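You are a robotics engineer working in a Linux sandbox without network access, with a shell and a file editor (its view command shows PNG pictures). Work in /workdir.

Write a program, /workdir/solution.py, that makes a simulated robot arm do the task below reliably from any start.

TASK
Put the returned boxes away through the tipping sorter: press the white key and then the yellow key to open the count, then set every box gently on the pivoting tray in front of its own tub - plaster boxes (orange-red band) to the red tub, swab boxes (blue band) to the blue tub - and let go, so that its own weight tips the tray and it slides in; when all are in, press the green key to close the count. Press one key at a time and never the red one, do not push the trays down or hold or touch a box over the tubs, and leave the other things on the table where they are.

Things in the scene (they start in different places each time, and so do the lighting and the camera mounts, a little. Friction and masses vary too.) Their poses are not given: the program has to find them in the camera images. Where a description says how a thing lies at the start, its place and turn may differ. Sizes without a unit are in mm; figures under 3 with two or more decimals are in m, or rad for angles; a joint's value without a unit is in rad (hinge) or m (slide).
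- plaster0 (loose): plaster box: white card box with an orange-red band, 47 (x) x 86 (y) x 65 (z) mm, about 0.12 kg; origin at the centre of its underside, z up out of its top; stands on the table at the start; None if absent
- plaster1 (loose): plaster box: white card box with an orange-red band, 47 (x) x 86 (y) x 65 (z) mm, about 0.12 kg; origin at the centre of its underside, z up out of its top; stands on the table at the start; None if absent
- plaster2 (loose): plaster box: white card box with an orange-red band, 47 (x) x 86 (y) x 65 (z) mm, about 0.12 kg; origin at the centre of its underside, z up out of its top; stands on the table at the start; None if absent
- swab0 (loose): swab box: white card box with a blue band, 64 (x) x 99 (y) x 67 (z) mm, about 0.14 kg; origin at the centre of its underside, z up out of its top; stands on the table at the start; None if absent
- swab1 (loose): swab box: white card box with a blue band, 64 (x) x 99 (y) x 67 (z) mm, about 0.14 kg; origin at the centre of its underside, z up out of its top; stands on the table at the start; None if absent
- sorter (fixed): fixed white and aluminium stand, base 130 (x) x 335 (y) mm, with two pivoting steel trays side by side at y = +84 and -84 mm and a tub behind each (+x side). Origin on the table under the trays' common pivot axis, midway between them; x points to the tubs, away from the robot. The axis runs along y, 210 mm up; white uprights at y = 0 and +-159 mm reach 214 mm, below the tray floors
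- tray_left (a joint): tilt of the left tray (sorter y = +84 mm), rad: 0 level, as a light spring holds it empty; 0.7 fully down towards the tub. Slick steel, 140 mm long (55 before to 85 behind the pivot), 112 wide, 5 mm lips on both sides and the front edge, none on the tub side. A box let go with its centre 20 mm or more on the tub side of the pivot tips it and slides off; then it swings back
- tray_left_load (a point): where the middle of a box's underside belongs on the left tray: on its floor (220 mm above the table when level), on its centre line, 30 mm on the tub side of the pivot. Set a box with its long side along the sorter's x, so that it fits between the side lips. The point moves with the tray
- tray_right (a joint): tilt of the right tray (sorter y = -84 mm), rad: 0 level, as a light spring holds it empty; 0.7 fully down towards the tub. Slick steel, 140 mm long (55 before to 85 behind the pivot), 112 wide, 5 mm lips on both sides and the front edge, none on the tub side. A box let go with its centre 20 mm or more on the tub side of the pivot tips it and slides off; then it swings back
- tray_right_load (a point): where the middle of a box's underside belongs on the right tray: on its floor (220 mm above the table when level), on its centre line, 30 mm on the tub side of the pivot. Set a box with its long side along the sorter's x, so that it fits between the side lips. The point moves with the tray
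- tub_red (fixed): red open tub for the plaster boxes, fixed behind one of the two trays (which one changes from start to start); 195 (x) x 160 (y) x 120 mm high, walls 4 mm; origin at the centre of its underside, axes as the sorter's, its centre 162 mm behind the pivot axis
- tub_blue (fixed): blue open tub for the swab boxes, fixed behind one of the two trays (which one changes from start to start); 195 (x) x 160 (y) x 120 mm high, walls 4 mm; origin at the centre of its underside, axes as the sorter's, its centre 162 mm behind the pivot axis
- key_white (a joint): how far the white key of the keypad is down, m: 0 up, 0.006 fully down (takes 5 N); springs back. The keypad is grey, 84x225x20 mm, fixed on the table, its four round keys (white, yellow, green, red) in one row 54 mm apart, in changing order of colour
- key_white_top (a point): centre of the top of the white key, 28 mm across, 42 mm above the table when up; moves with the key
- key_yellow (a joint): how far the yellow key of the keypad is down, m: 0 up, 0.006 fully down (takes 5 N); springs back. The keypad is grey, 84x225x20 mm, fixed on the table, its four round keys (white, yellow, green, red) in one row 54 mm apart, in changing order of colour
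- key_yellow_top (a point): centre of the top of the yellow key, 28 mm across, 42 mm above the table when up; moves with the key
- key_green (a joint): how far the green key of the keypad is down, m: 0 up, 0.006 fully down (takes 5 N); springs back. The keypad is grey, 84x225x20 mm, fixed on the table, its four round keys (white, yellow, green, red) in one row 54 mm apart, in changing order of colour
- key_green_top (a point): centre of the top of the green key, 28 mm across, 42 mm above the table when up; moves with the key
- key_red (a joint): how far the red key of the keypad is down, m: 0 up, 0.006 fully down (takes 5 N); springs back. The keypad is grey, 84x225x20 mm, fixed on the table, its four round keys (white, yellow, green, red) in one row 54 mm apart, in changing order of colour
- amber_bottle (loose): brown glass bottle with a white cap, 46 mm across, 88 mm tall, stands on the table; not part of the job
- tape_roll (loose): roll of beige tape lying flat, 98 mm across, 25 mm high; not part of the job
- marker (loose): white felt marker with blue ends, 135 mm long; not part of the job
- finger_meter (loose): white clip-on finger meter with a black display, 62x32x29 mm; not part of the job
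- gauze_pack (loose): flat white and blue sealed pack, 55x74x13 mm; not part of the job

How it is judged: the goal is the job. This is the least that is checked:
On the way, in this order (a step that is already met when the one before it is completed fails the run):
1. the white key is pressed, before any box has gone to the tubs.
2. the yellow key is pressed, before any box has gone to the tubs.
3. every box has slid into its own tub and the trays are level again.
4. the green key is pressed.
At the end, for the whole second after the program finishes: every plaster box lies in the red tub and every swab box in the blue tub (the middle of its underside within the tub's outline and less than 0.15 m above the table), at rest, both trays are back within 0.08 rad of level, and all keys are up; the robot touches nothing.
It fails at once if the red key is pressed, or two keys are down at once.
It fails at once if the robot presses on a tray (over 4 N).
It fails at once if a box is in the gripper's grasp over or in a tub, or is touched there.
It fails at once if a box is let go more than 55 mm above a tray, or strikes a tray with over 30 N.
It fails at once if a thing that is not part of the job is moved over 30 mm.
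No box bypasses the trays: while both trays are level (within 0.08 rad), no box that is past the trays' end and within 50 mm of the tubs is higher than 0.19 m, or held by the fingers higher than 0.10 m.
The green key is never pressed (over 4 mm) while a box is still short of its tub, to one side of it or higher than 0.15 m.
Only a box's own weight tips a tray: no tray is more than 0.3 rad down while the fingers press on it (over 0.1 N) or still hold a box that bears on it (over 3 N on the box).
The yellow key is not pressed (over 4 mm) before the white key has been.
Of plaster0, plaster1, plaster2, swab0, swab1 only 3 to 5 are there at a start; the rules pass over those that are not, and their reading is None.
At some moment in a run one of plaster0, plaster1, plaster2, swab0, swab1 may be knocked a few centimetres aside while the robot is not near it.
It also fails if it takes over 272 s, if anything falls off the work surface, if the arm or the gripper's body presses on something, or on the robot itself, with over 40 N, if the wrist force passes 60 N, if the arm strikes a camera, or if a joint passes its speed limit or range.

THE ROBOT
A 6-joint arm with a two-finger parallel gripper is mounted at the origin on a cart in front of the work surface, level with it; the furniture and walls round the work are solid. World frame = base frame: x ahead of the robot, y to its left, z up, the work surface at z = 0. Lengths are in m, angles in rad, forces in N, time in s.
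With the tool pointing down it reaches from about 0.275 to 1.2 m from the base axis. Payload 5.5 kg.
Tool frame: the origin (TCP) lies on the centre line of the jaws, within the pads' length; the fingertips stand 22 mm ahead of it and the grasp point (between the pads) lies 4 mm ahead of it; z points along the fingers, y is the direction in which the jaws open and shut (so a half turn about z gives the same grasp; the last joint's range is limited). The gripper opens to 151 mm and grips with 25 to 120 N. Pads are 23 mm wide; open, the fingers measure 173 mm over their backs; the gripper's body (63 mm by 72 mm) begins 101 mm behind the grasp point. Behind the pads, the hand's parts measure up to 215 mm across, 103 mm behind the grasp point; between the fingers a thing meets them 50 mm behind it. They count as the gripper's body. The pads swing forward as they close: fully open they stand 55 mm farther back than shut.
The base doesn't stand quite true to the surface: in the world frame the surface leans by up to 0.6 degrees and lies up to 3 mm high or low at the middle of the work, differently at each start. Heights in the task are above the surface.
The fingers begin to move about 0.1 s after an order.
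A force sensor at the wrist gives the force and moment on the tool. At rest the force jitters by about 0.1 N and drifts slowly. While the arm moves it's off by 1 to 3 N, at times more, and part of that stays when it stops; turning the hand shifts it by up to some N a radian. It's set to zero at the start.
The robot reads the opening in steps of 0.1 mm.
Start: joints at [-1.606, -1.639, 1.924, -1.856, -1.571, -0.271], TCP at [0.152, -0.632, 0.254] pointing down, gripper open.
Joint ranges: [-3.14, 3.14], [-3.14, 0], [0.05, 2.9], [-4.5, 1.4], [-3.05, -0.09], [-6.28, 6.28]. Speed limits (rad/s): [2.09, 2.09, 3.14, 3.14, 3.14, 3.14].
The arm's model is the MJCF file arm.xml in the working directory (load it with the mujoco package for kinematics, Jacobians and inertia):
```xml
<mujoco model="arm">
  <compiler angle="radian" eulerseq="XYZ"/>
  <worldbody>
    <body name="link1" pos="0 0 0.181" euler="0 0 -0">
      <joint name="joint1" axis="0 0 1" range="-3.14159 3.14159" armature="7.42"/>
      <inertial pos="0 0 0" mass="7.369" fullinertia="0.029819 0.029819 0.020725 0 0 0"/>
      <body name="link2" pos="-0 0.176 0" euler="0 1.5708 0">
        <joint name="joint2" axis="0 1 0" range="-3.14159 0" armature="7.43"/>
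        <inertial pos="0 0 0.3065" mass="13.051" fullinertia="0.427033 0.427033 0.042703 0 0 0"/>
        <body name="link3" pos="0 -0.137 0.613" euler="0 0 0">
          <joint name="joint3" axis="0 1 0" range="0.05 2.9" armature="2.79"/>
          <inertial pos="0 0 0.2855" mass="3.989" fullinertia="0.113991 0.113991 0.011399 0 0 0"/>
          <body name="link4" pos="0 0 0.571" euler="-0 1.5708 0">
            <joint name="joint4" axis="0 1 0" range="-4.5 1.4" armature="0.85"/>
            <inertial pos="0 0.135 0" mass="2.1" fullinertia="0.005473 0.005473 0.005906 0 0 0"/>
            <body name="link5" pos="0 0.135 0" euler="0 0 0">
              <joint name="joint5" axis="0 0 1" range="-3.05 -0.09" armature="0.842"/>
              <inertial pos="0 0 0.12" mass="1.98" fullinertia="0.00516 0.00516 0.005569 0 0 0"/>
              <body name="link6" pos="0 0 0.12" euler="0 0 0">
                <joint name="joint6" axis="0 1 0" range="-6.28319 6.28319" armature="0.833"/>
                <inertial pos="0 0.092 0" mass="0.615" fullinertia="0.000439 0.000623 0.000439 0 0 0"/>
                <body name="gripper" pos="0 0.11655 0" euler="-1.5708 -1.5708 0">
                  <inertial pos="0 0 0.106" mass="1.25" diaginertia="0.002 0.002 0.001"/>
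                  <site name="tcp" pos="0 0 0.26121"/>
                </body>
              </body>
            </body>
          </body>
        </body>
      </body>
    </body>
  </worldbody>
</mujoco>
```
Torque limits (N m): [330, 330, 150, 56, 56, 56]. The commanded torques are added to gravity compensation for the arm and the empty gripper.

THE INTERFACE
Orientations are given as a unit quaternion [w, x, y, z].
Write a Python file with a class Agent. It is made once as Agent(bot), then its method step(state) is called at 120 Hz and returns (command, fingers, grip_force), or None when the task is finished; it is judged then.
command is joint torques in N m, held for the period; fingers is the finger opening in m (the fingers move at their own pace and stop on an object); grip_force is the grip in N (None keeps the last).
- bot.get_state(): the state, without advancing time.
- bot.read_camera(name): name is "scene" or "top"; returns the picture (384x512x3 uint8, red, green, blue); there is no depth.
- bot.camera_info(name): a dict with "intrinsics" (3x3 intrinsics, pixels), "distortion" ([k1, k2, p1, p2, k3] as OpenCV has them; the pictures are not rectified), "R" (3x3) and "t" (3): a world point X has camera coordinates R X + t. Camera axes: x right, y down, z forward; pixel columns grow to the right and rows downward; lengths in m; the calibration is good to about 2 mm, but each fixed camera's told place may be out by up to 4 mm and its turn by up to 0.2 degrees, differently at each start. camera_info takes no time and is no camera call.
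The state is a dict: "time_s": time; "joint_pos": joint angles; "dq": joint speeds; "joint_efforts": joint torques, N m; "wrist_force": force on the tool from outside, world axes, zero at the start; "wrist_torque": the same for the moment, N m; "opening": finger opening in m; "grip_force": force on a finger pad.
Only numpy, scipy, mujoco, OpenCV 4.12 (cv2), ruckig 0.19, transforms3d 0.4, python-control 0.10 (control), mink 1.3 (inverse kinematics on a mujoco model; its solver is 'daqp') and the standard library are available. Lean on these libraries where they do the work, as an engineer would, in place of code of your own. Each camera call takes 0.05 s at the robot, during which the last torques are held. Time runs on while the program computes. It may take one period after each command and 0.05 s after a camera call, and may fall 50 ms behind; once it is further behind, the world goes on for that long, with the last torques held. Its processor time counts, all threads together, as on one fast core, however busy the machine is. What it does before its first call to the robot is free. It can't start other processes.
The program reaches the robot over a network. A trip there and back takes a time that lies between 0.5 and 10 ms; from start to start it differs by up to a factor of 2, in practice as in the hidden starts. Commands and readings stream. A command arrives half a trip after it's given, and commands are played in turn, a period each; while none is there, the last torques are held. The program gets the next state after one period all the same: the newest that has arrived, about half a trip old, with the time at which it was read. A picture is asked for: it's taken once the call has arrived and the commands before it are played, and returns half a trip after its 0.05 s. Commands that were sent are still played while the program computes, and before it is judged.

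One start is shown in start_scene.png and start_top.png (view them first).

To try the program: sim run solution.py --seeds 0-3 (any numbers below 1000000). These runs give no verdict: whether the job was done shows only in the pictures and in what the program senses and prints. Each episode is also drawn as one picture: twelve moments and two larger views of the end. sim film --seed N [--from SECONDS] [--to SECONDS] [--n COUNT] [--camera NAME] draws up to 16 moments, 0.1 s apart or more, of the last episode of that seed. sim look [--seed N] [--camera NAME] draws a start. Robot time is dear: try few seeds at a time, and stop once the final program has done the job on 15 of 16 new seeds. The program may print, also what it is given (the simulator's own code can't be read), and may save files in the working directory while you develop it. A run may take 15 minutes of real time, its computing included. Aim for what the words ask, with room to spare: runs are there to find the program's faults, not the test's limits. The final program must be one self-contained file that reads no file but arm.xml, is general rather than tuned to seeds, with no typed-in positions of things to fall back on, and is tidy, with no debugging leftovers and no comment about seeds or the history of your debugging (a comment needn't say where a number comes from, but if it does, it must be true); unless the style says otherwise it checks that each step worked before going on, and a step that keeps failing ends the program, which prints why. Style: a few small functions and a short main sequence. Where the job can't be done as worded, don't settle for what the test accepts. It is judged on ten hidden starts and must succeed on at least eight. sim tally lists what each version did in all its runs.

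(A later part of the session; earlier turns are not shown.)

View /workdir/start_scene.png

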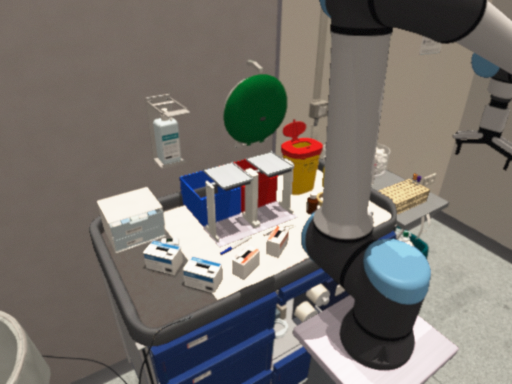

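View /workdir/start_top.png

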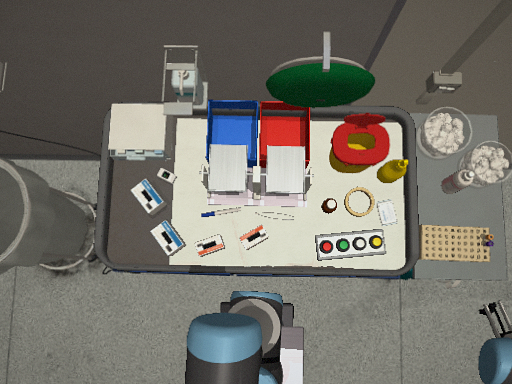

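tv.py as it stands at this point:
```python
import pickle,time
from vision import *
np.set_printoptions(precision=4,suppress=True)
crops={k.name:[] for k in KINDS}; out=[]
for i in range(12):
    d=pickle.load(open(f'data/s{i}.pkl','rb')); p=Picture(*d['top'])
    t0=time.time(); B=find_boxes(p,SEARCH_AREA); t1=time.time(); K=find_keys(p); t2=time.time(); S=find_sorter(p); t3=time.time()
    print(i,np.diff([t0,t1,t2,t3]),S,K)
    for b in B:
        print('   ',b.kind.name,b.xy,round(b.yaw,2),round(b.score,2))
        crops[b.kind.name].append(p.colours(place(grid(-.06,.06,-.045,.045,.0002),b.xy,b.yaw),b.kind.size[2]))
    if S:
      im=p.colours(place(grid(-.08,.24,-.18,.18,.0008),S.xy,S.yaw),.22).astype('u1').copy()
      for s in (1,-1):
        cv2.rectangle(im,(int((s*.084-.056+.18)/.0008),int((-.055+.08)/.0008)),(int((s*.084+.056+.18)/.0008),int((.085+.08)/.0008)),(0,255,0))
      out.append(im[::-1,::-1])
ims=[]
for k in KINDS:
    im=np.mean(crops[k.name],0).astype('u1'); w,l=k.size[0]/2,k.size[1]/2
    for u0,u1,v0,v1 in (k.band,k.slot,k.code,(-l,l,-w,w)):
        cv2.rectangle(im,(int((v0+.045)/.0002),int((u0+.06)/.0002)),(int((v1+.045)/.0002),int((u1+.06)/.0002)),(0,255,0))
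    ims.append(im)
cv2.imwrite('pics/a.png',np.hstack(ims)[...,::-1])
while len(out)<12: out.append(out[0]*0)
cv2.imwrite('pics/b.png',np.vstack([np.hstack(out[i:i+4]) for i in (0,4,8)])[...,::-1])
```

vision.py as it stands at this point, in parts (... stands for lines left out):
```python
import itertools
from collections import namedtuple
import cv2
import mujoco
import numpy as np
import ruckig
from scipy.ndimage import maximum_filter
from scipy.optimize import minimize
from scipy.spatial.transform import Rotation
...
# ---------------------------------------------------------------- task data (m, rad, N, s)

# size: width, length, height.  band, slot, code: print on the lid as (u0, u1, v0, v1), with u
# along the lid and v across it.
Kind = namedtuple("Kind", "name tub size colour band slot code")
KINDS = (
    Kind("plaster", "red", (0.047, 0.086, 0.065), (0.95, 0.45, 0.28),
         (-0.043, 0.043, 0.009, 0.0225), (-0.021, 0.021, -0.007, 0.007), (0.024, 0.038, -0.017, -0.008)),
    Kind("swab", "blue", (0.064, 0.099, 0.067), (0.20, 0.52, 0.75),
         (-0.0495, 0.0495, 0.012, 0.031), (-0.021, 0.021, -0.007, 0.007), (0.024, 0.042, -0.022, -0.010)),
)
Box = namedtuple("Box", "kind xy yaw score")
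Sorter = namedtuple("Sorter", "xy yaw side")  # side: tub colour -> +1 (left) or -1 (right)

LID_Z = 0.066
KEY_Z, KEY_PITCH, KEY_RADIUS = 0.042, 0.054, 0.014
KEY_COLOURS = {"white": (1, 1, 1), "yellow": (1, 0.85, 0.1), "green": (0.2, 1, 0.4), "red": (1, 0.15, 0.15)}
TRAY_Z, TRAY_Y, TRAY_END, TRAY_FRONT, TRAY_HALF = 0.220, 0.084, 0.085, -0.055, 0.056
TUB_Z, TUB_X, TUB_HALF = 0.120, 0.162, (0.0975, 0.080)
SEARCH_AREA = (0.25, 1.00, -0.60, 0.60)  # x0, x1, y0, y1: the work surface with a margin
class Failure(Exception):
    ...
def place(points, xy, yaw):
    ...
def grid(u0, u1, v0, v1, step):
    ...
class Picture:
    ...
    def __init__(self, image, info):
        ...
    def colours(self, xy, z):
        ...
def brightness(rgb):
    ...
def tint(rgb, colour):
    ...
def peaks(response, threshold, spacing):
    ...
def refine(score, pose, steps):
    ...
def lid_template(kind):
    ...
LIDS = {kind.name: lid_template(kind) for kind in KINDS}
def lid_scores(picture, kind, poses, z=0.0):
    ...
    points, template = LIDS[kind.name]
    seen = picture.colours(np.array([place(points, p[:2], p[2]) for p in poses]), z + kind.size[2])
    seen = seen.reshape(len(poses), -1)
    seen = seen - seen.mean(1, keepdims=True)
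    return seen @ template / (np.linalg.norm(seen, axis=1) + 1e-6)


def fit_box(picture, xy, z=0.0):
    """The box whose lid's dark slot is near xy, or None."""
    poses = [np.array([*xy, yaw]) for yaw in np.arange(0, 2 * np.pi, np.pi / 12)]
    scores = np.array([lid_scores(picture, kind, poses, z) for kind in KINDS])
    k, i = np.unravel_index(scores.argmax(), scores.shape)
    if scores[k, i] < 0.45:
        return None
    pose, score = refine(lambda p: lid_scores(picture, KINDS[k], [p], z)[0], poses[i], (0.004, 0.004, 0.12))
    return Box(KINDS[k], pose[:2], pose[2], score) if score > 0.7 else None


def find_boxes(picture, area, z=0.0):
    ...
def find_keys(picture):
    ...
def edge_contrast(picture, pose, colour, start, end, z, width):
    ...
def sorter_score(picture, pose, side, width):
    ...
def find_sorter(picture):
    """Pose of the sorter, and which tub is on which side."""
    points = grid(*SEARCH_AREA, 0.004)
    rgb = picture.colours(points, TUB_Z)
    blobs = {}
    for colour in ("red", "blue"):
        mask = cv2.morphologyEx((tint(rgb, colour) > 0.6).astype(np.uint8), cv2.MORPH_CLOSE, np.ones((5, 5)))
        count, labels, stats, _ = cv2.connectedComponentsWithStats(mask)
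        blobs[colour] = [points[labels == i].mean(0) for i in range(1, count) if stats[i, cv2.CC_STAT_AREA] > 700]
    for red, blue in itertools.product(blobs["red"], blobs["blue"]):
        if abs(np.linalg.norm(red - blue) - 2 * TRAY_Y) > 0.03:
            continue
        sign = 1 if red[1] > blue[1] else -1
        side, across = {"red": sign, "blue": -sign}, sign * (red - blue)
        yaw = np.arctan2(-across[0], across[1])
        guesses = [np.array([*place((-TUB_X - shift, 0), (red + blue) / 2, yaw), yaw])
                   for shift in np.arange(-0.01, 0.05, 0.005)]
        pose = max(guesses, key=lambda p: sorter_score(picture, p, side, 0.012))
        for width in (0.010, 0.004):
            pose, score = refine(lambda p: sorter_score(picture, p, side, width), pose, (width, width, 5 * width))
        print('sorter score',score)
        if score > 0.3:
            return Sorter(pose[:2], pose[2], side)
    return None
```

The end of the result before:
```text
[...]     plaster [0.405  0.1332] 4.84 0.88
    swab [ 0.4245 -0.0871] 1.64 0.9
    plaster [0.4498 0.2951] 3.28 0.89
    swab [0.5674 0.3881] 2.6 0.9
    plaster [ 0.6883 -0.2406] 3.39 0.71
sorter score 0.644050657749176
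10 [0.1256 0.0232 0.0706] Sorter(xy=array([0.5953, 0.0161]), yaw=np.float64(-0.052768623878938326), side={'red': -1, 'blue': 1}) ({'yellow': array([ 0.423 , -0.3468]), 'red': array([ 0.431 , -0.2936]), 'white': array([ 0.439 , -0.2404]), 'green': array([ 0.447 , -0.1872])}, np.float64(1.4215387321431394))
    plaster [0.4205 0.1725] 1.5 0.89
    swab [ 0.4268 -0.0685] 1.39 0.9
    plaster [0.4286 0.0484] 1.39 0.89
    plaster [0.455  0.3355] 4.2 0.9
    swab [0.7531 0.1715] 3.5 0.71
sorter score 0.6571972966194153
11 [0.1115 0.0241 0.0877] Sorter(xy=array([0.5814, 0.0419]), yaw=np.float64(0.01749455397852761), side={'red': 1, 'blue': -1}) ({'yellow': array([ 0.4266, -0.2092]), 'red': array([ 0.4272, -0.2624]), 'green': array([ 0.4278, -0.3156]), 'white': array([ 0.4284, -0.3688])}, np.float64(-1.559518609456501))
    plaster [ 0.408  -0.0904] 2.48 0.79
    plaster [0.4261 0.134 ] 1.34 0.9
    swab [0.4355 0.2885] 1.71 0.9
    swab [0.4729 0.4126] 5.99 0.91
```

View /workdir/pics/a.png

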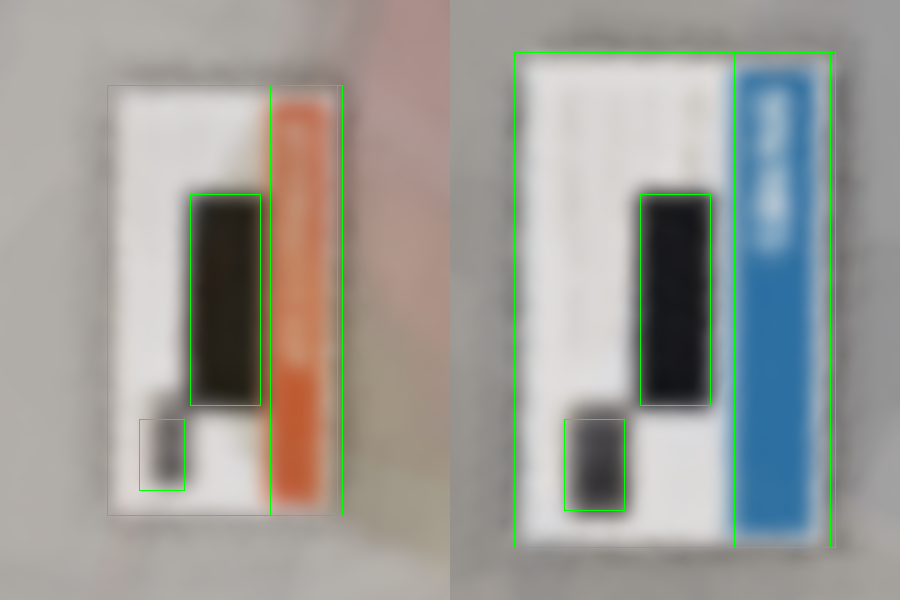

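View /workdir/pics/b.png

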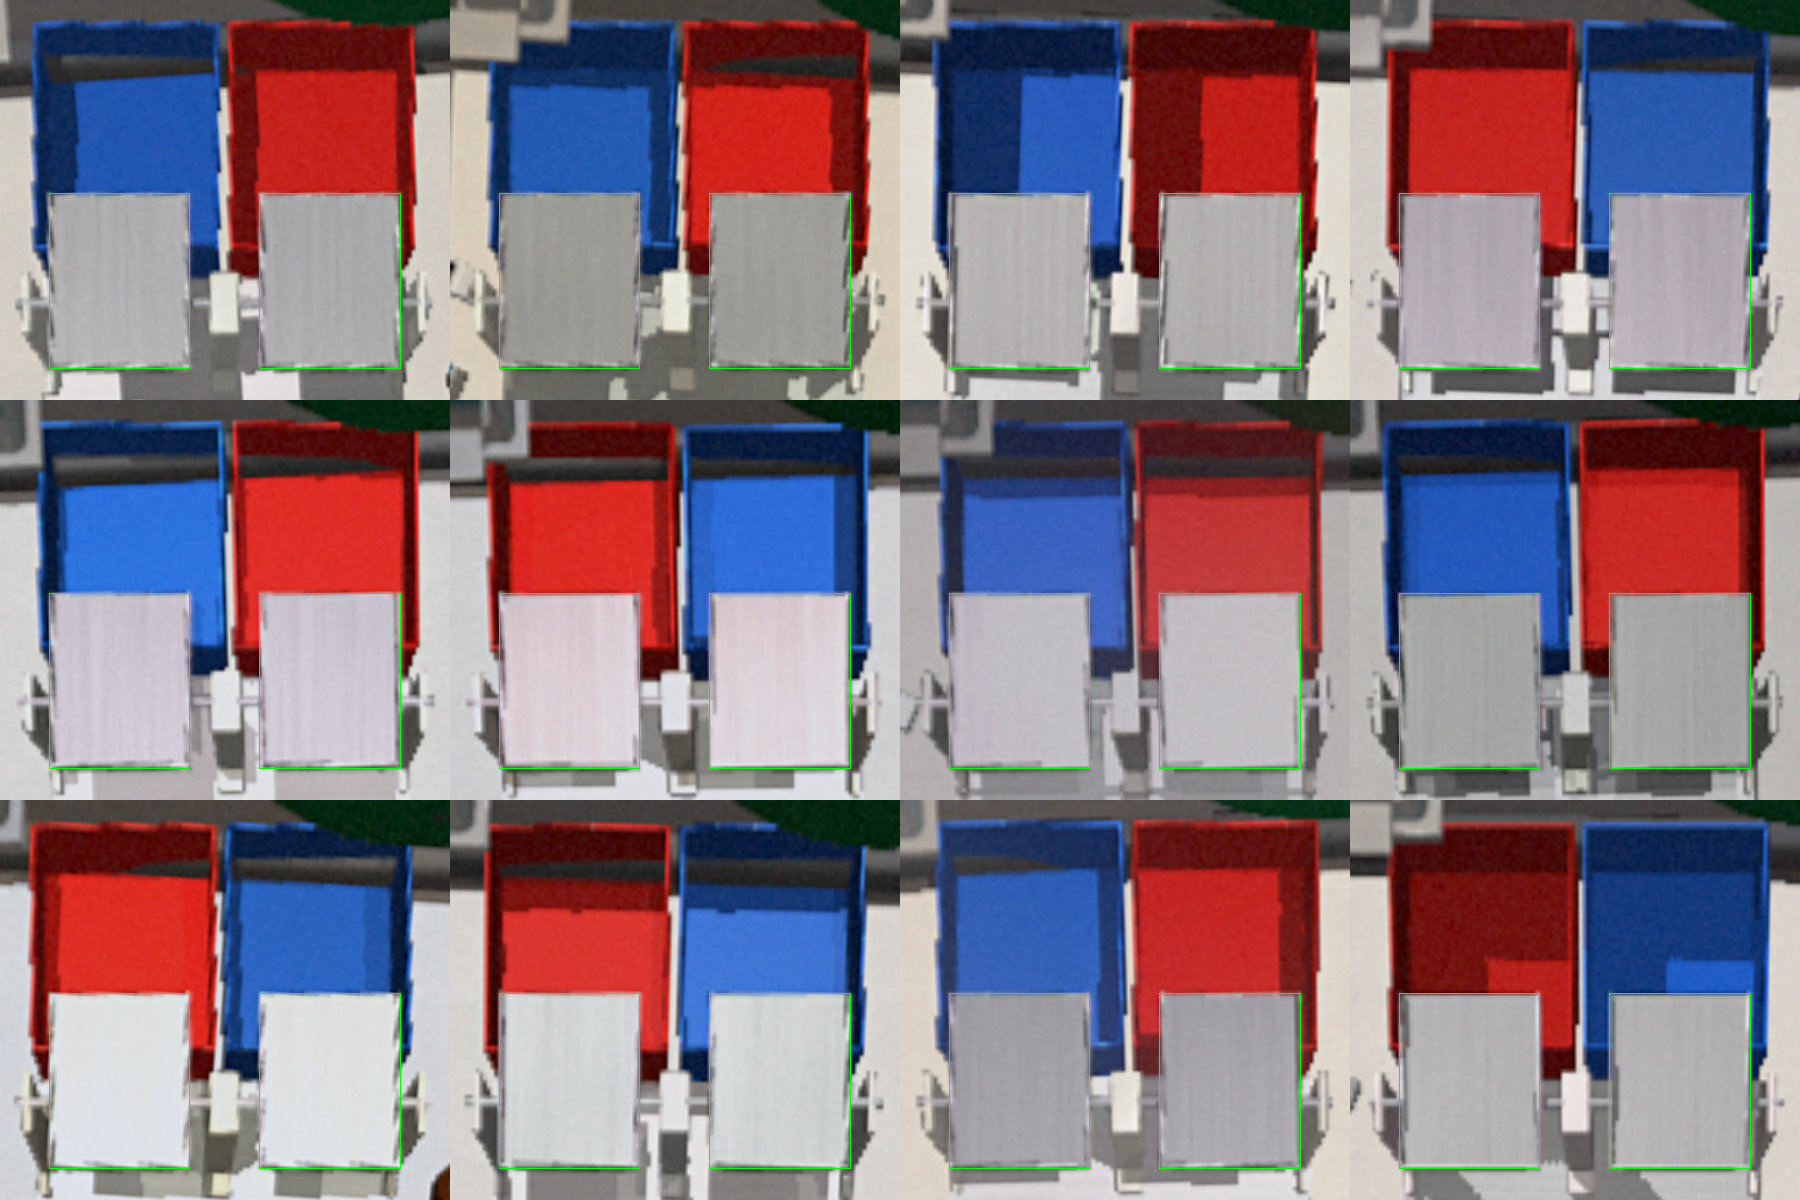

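```bash
cd /workdir; python - <<'E'
s=open('vision.py').read()
s=s.replace("(-0.043, 0.043, 0.009, 0.0225), (-0.021, 0.021, -0.007, 0.007), (0.024, 0.038, -0.017, -0.008)","(-0.040, 0.040, 0.0085, 0.0195), (-0.021, 0.021, -0.007, 0.007), (0.023, 0.037, -0.014, -0.007)")
s=s.replace("(-0.0495, 0.0495, 0.012, 0.031), (-0.021, 0.021, -0.007, 0.007), (0.024, 0.042, -0.022, -0.010)","(-0.0465, 0.0465, 0.012, 0.0275), (-0.021, 0.021, -0.007, 0.007), (0.024, 0.042, -0.021, -0.009)")
s=s.replace("""    return Box(KINDS[k], pose[:2], pose[2], score) if score > 0.7 else None
""","""    box = Box(KINDS[k], pose[:2], pose[2], score)
    return box if score > 0.65 and lid_colours_agree(picture, box, z) else None
""")
s=s.replace('''def fit_box(''','''def lid_colours_agree(picture, box, z):
    """Whether the card is white, the slot dark and the band of its kind's colour."""
    kind = box.kind
    plain = (-0.035, 0.015, 0.004 - kind.size[0] / 2, -0.010)
    card, slot, band = (
        np.median(picture.colours(place(grid(*part, 0.002), box.xy, box.yaw), z + kind.size[2]), (0, 1))
        for part in (plain, kind.slot, kind.band))
    hue = band / (card + 1) - np.mean(band / (card + 1))
    expected = np.array(kind.colour) - np.mean(kind.colour)
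    return (card.min() > 0.7 * card.max() and slot.max() < 0.5 * card.max()
            and hue @ expected > max(0.35 * expected @ expected, 0.9 * np.linalg.norm(hue) * np.linalg.norm(expected))
            and band.max() > 0.5 * card.max())


def fit_box(''')
s=s.replace("        print('sorter score',score)\n","")
open('vision.py','w').write(s)
E
python tv.py | grep -v Sorter | awk '{print $1,$NF}' | sort | uniq -c
cat > motion.py <<'E'


# ---------------------------------------------------------------- arm

DT = 1 / 120
TORQUE_LIMIT = np.array([330, 330, 150, 56, 56, 56])
KP, KD, KI = 330.0, 28.0, 1500.0  # per unit of inertia
FRICTION = np.zeros(6)
FAST, SLOW = 0.40, 0.08  # tool speeds


class Arm:
    """Moves the tool, pointing down, through poses (x, y, z, yaw).

    The moves are generators that yield once per control period.
    """

    def __init__(self):
        self.model = mujoco.MjModel.from_xml_path("arm.xml")
        self.model.opt.gravity[:] = 0
        self.data = mujoco.MjData(self.model)
        self.state = None
        self.fingers, self.grip = 0.15, 40.0
        self.integral = np.zeros(6)
        self.still = False

    def sense(self, state):
        if self.state is None:
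            self.q = np.array(state["joint_pos"])
            self.dq, self.ddq = np.zeros(6), np.zeros(6)
            self.pose = self.tool_pose(self.q)
            self.force = np.array(state["wrist_force"])
        self.state = state
        self.force = self.force + 0.4 * (state["wrist_force"] - self.force)

    def tool_pose(self, q):
        self.data.qpos[:] = q
        mujoco.mj_kinematics(self.model, self.data)
        tcp = self.data.site("tcp")
        return np.array([*tcp.xpos, np.arctan2(tcp.xmat[3], tcp.xmat[0])])

    def position(self):
        return self.tool_pose(self.state["joint_pos"])[:3]

    def aim(self, pose):
        """Advance the joint reference to a pose close to the last one."""
        c, s = np.cos(pose[3]), np.sin(pose[3])
        turn = np.array([[c, s, 0], [s, -c, 0], [0, 0, -1]])
        q, jacobian = self.q.copy(), np.zeros((6, 6))
        for _ in range(2):
            error = pose[:3] - self.tool_pose(q)[:3]
            mujoco.mj_comPos(self.model, self.data)
            mujoco.mj_jacSite(self.model, self.data, jacobian[:3], jacobian[3:], 0)
            twist = Rotation.from_matrix(turn @ self.data.site_xmat[0].reshape(3, 3).T).as_rotvec()
            q += np.linalg.solve(jacobian, np.concatenate([error, twist]))
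        dq = (q - self.q) / DT
        self.q, self.dq, self.ddq, self.pose = q, dq, np.clip((dq - self.dq) / DT, -10, 10), np.array(pose)

    def halt(self):
        self.dq, self.ddq = np.zeros(6), np.zeros(6)

    def torques(self):
        """Computed-torque PID; while `still`, only its steady part, which is safe to hold."""
        error = self.q - self.state["joint_pos"]
        if self.still:
            return self.integral
        self.data.qpos[:], self.data.qvel[:] = self.q, self.dq
        mujoco.mj_forward(self.model, self.data)
        push, creep = np.zeros(6), np.zeros(6)
        mujoco.mj_mulM(self.model, self.data, push, self.ddq + KP * error + KD * (self.dq - self.state["dq"]))
        mujoco.mj_mulM(self.model, self.data, creep, KI * DT * error)
        self.integral = np.clip(self.integral + creep, -0.15 * TORQUE_LIMIT, 0.15 * TORQUE_LIMIT)
        torques = push + self.integral + self.data.qfrc_bias + FRICTION * np.tanh(self.dq / 0.005)
        return np.clip(torques, -TORQUE_LIMIT, TORQUE_LIMIT)

    def wait(self, seconds):
        for _ in range(round(seconds / DT)):
            yield

    def move(self, goal, speed=FAST, until=None):
        """Move in a straight line. Returns True if `until` came true and stopped the move."""
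        plan, line = ruckig.InputParameter(4), ruckig.Trajectory(4)
        plan.current_position, plan.target_position = list(self.pose), list(goal)
        plan.max_velocity = [speed] * 3 + [1.2]
        plan.max_acceleration = [0.9] * 3 + [3.0]
        plan.max_jerk = [5.0] * 3 + [15.0]
        plan.synchronization = ruckig.Synchronization.Phase
        ruckig.Ruckig(4).calculate(plan, line)
        for t in np.arange(DT, line.duration + DT, DT):
            self.aim(line.at_time(min(t, line.duration))[0])
            yield
            if until and until():
                self.halt()
                return True
        self.halt()
        return False

    def move_z(self, z, speed=FAST, until=None):
        return (yield from self.move([*self.pose[:2], z, self.pose[3]], speed, until))

    def mean_force(self, seconds=0.2):
        readings = []
        for _ in self.wait(seconds):
            readings.append(self.state["wrist_force"])
            yield
        return np.mean(readings, 0)

    def set_fingers(self, opening):
        """Order an opening and wait until the fingers have stopped."""
        self.fingers = opening
        yield from self.wait(0.2)
        for _ in range(40):
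            before = self.state["opening"]
            yield from self.wait(0.1)
            if abs(self.state["opening"] - before) < 0.0003:
                break
E
cat > probe_main.py <<'E'

import pickle
TIP=0.022
class Agent:
    def __init__(s,bot):
        s.bot=bot; s.arm=Arm(); s.job=s.run(); s.log=[]; s.tag=''
    def step(s,st):
        a=s.arm; a.sense(st)
        try: next(s.job)
        except StopIteration:
            pickle.dump(s.log,open('/workdir/data/log.pkl','wb')); return None
        tau=a.torques()
        s.log.append(dict(st,q=a.q,dqr=a.dq,pose=a.pose,pos=a.position(),tau=tau,tag=s.tag,integ=a.integral))
        return tau,a.fingers,a.grip
    def run(s):
        a=s.arm
        p=Picture(s.bot.read_camera('top'),s.bot.camera_info('top'))
        B=find_boxes(p,SEARCH_AREA); keys,kyaw=find_keys(p); S=find_sorter(p)
        print(a.pose)
        y0=round(a.pose[3]/np.pi)*np.pi
        a.fingers=0
        s.tag='up'; yield from a.move_z(.33)
        k=keys['white']
        s.tag='go'; yield from a.move([*k,.2,y0]); yield from a.move_z(KEY_Z+TIP+.015); yield from a.wait(.4)
        f0=yield from a.mean_force()
        s.tag='press'; r=yield from a.move_z(KEY_Z+TIP-.02,.008,lambda:a.force[2]-f0[2]>9)
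        print('press',r,a.position(),a.pose); yield from a.wait(.3)
        s.tag='go'; yield from a.move_z(.2)
        b=B[0]; yaw=y0+(b.yaw+np.pi/2)%np.pi-np.pi/2
        a.fingers=b.kind.size[0]+.03
        yield from a.move([*b.xy,.2,yaw]); yield from a.move_z(.11); yield from a.wait(.3)
        s.tag='down'; yield from a.move_z(.057,.04); yield from a.wait(1)
        s.tag='close'; yield from a.set_fingers(0); yield from a.wait(.5); print(a.state)
        s.tag='lift'; yield from a.move_z(.07,.02); yield from a.wait(1)
        s.tag='go'; yield from a.move_z(.33)
        xy=place((.034,S.side[b.kind.tub]*TRAY_Y),S.xy,S.yaw)
        yield from a.move([*xy,.33,y0+S.yaw]); yield from a.move_z(.277+.01,.08); yield from a.wait(.6)
        f0=yield from a.mean_force()
        s.tag='set'; r=yield from a.move_z(.277-.008,.004,lambda:a.force[2]-f0[2]>1.2); print('set',r,a.position(),a.pose)
        yield from a.wait(.5)
        s.tag='open'; yield from a.set_fingers(.12)
        s.tag='go'; yield from a.move_z(.34); yield from a.wait(1)
        yield from a.move([.35,-.4,.34,y0]); yield from a.wait(.5)
E
cat vision.py motion.py probe_main.py > probe.py; sim run probe.py --seeds 0
cat > pl.py <<'E'
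import pickle,numpy as np,sys
import cv2
def plot(series,t,tags,fn):
    W,H=1800,230; im=np.full((H*len(series),W,3),255,'u1')
    cols=[(0,0,255),(0,160,0),(255,0,0),(0,170,200),(200,0,200),(0,0,0)]
    X=(t-t[0])/(t[-1]-t[0])*(W-70)+65
    for k,(n,y) in enumerate(series):
        y=np.array(y).reshape(len(t),-1); lo,hi=y.min(),y.max()+1e-9
        for g in np.linspace(lo,hi,5):
            v=int(H*k+H-10-(g-lo)/(hi-lo)*(H-30)); cv2.line(im,(65,v),(W,v),(220,220,220)); cv2.putText(im,'%.3g'%g,(0,v),0,.45,(0,0,0))
        for j in range(y.shape[1]):
            cv2.polylines(im,[np.c_[X,H*k+H-10-(y[:,j]-lo)/(hi-lo)*(H-30)].astype('i4')],False,cols[j])
        cv2.putText(im,n,(70,H*k+32),0,.6,(0,0,0))
    for i in range(len(t)):
        if i==0 or tags[i]!=tags[i-1]:
            cv2.line(im,(int(X[i]),0),(int(X[i]),len(im)),(180,180,180)); cv2.putText(im,'%s %.1f'%(tags[i],t[i]),(int(X[i]),12),0,.4,(0,0,0))
    cv2.imwrite(fn,im)
if __name__=='__main__':
    L=pickle.load(open(sys.argv[1],'rb'))
    if len(sys.argv)>2: L=[l for l in L if float(sys.argv[2])<l['time_s']<float(sys.argv[3])]
    g=lambda k:np.array([l[k] for l in L])
    plot([('poserr mm',1e3*(g('pos')-g('pose')[:,:3])),('qerr mrad',1e3*(g('joint_pos')-g('q'))),('F',g('wrist_force')),('T',g('wrist_torque')),('tau',g('tau')),('dq',g('dq')),('open',g('opening'))],g('time_s'),g('tag'),'pics/p.png')
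E
python pl.py data/log.pkl; ls pics
```

View /workdir/pics/p.png

```text
      1 plaster 0.65
      1 plaster 0.67
      1 plaster 0.86
      1 plaster 0.91
      6 plaster 0.92
      8 plaster 0.93
     10 plaster 0.94
      4 plaster 0.95
      2 swab 0.66
      1 swab 0.89
      7 swab 0.91
      6 swab 0.92
      4 swab 0.93
      3 swab 0.94
seed 0: ran (28.83 s, 0.29 s of it while the program computed)
  peaks (forces smoothed over 0.04 s; joint_speed as a share of its limit): {'wrist_N': 11.81, 'joint_speed': 0.5}
  printed:
    [ 0.1518659  -0.63141863  0.2531016  -1.33498677]
    press True [ 0.44107203 -0.23346327  0.05931663] [ 4.41000000e-01 -2.33400000e-01  5.91866667e-02  2.94902991e-16]
    {'time_s': 14.075, 'joint_pos': array([-0.2932751 , -1.88908949,  2.50144776, -2.18382165, -1.57087345,
            0.2283432 ]), 'dq': array([ 3.12809779e-04, -1.46426445e-04,  2.73167457e-04, -5.04609608e-04,
           -3.95664604e-05, -3.51724387e-04]), 'joint_efforts': array([-2.29477855e-01, -6.88274268e+00, -3.71454214e+01, -4.20955917e+00,
            9.91248154e-02, -3.18660862e-02]), 'wrist_force': array([-4.17430986, -0.31989035,  8.17894441]), 'wrist_torque': array([0.06561544, 0.73129983, 0.02187247]), 'grip_force': 43.18164825439453, 'opening': 0.046104}
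    set True [ 0.63071489 -0.09326272  0.27635204] [ 0.63064848 -0.09324963  0.27631314 -0.06249202]
seed 0 drawn, picture: /workdir/pics/film_13_0.png
1 run
a.png
b.png
film_13_0.png
look_1.png
p.png
sc.png
t0.png
t1.png
```

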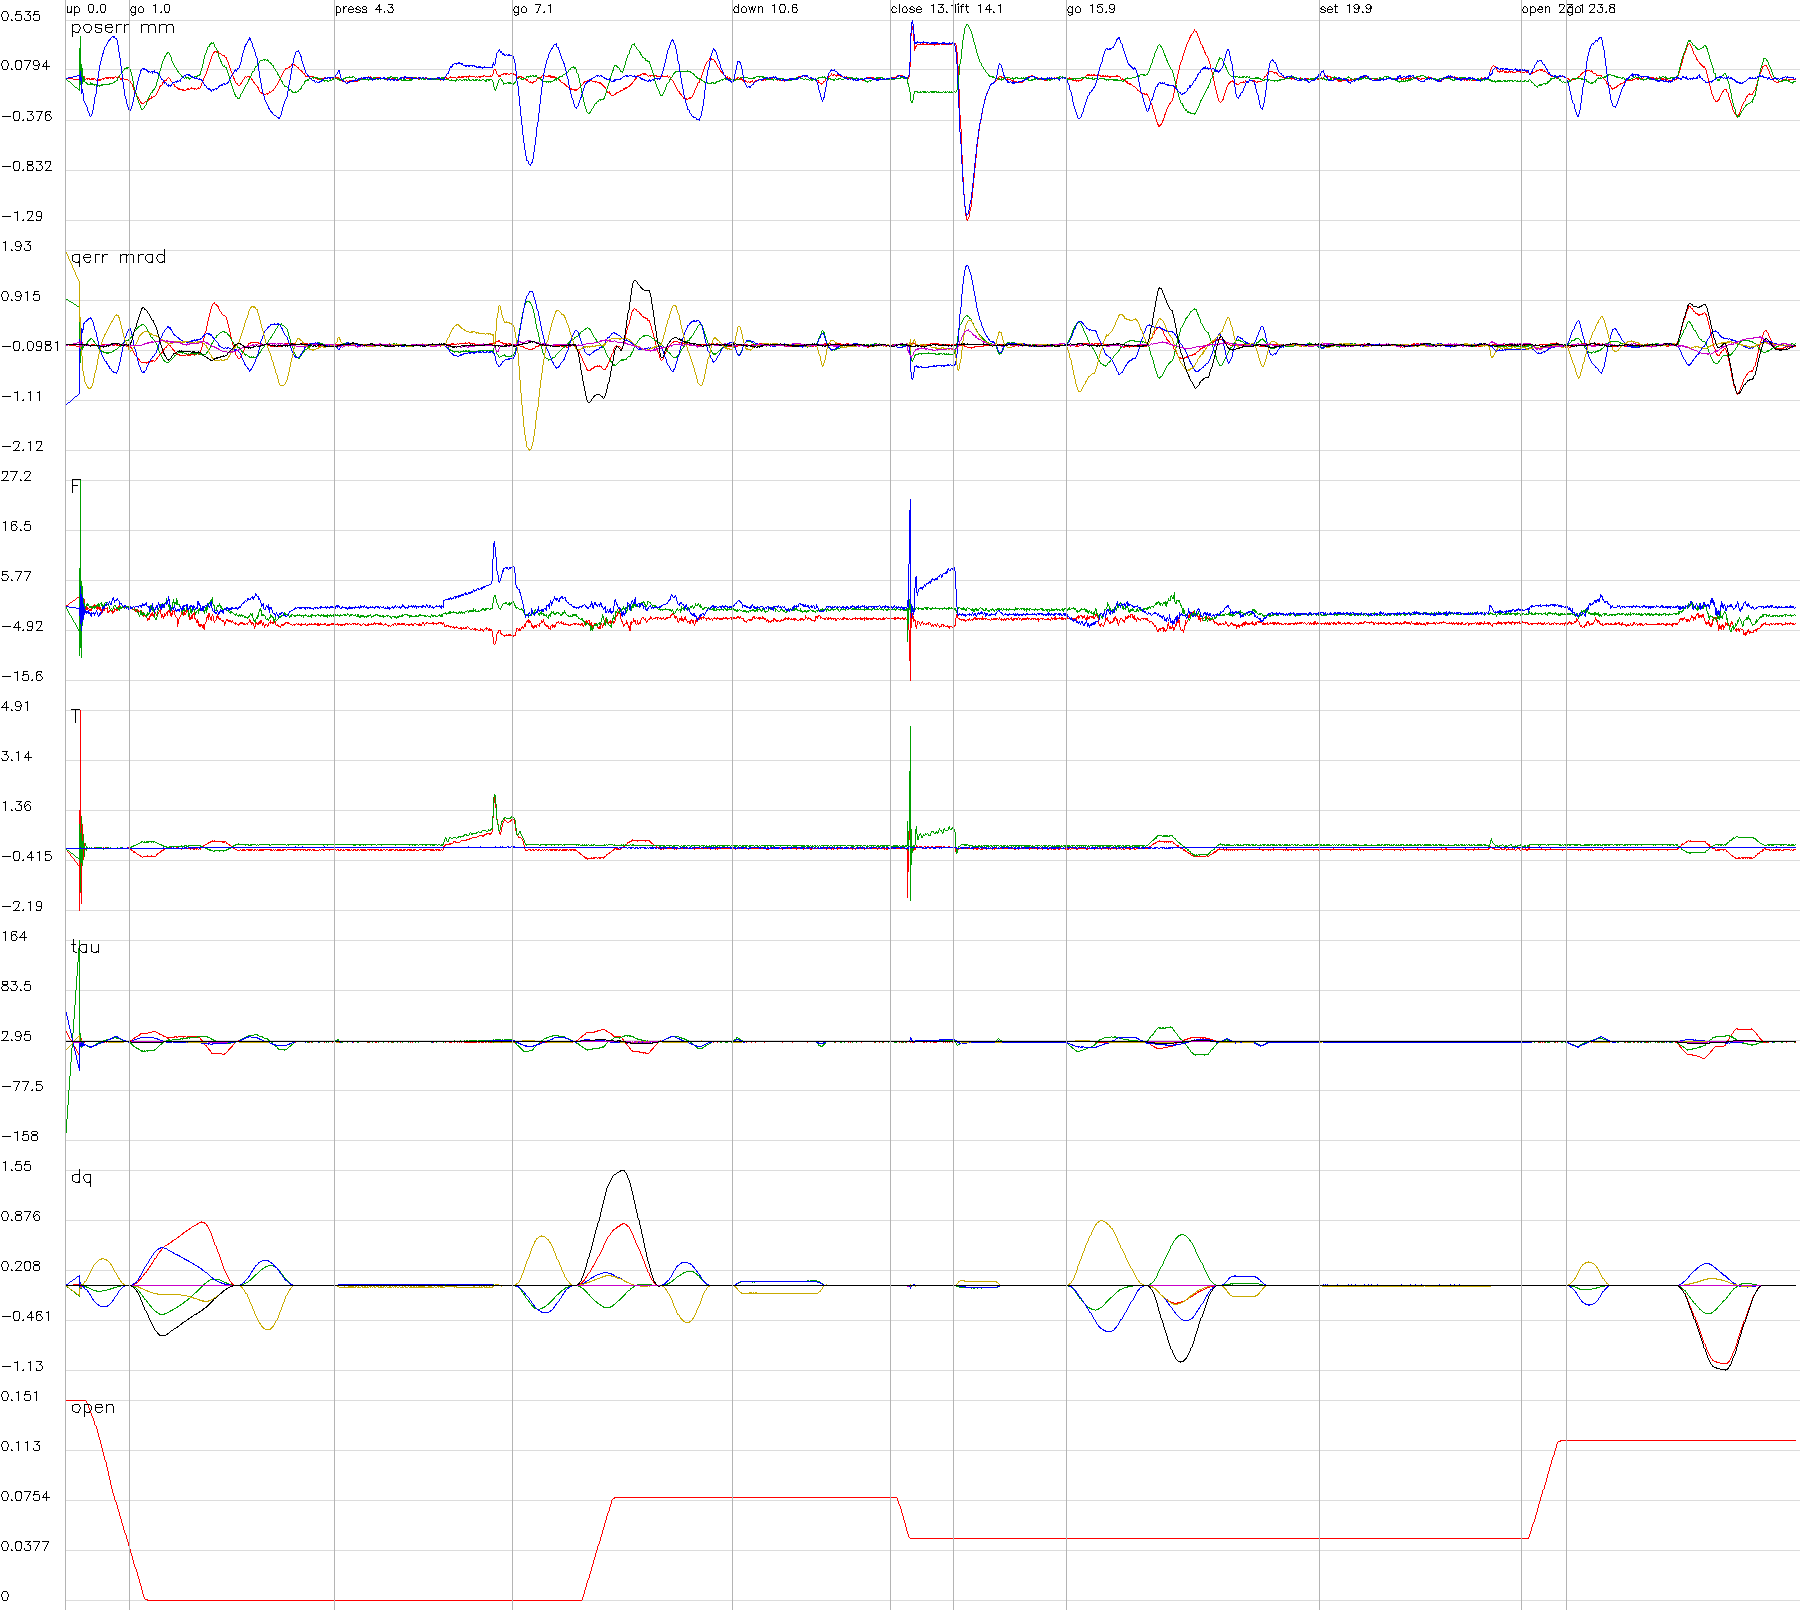

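View /workdir/pics/film_13_0.png

```bash
cd /workdir; python - <<'E'
import pickle,numpy as np
np.set_printoptions(precision=4,suppress=True,linewidth=150)
L=pickle.load(open('data/log.pkl','rb')); g=lambda k:np.array([l[k] for l in L]); t=g('time_s')
for a,b in ((10.3,10.6),(12.2,12.6),(12.6,13.05),(15.1,15.5),(15.5,15.9),(19.4,19.9),(21,22),(23.6,23.8),(25,25.4)):
    m=(t>a)&(t<b); print(a,b,g('pose')[m][0],g('wrist_force')[m].mean(0),g('wrist_force')[m].std(0),g('wrist_torque')[m].mean(0),g('wrist_torque')[m].std(0))
E
python pl.py data/log.pkl 19 24.5; sim film --seed 0 --from 23 --to 24.6 --n 12
```

View /workdir/pics/p.png

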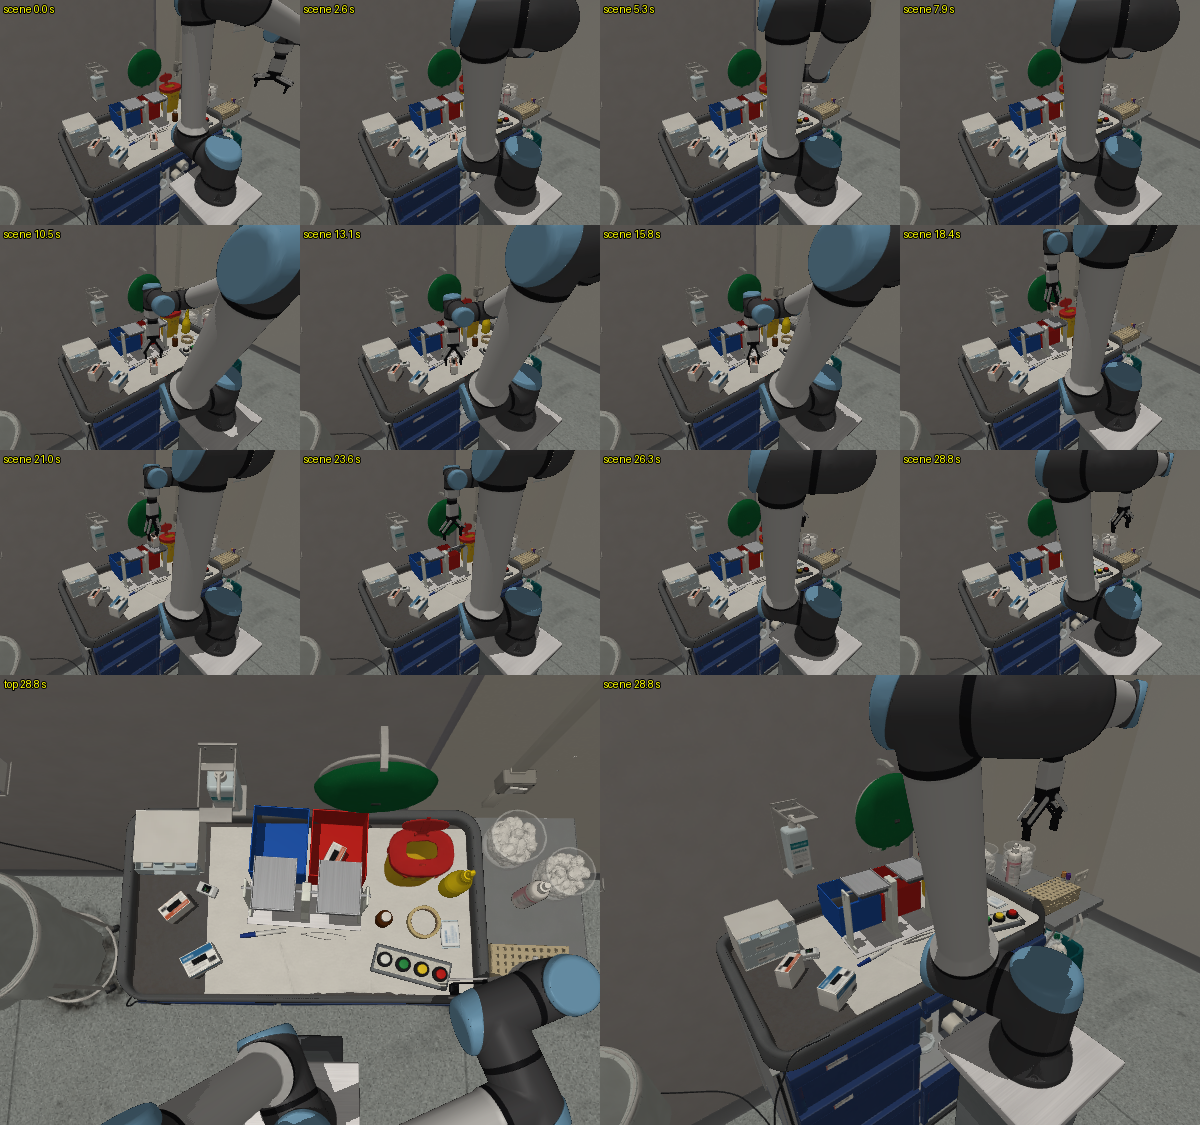

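```text
10.3 10.6 [ 0.4287  0.0523  0.11   -0.5216] [-2.4935 -0.5251  0.0388] [0.1291 0.1337 0.1349] [-0.0101  0.0862  0.0157] [0.0078 0.0079 0.0056]
12.2 12.6 [ 0.4287  0.0523  0.057  -0.5216] [-2.5399 -0.4842 -0.0408] [0.1339 0.133  0.1556] [-0.0133  0.0866  0.013 ] [0.007  0.007  0.0058]
12.6 13.05 [ 0.4287  0.0523  0.057  -0.5216] [-2.515  -0.4975  0.0339] [0.1281 0.1232 0.1271] [-0.0129  0.0853  0.0129] [0.0089 0.0097 0.0055]
15.1 15.5 [ 0.4287  0.0523  0.07   -0.5216] [-2.5672 -0.5075 -1.5781] [0.148  0.1323 0.1176] [-0.0113  0.0846  0.0137] [0.0079 0.0099 0.0075]
15.5 15.9 [ 0.4287  0.0523  0.07   -0.5216] [-2.5236 -0.5939 -1.6054] [0.1489 0.1385 0.1707] [-0.0145  0.0825  0.0126] [0.0098 0.0108 0.0064]
19.4 19.9 [ 0.6306 -0.0932  0.287  -0.0625] [-3.5102 -1.6209 -1.4505] [0.138  0.1403 0.1652] [-0.0459  0.1153  0.0273] [0.0089 0.0096 0.0059]
21 22 [ 0.6306 -0.0932  0.2825 -0.0625] [-3.5097 -1.4678 -1.4195] [0.1576 0.1767 0.1762] [-0.043   0.1142  0.0281] [0.0113 0.0076 0.0059]
23.6 23.8 [ 0.6306 -0.0932  0.2763 -0.0625] [-3.6154 -1.5502  0.1684] [0.118  0.1119 0.1728] [-0.0448  0.1264  0.0234] [0.0087 0.0115 0.006 ]
25 25.4 [ 0.6306 -0.0932  0.34   -0.0625] [-3.7046 -1.6051  0.0364] [0.1038 0.1522 0.1506] [-0.0483  0.1261  0.0291] [0.0092 0.006  0.0064]
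picture: /workdir/pics/part_0_0.png
```

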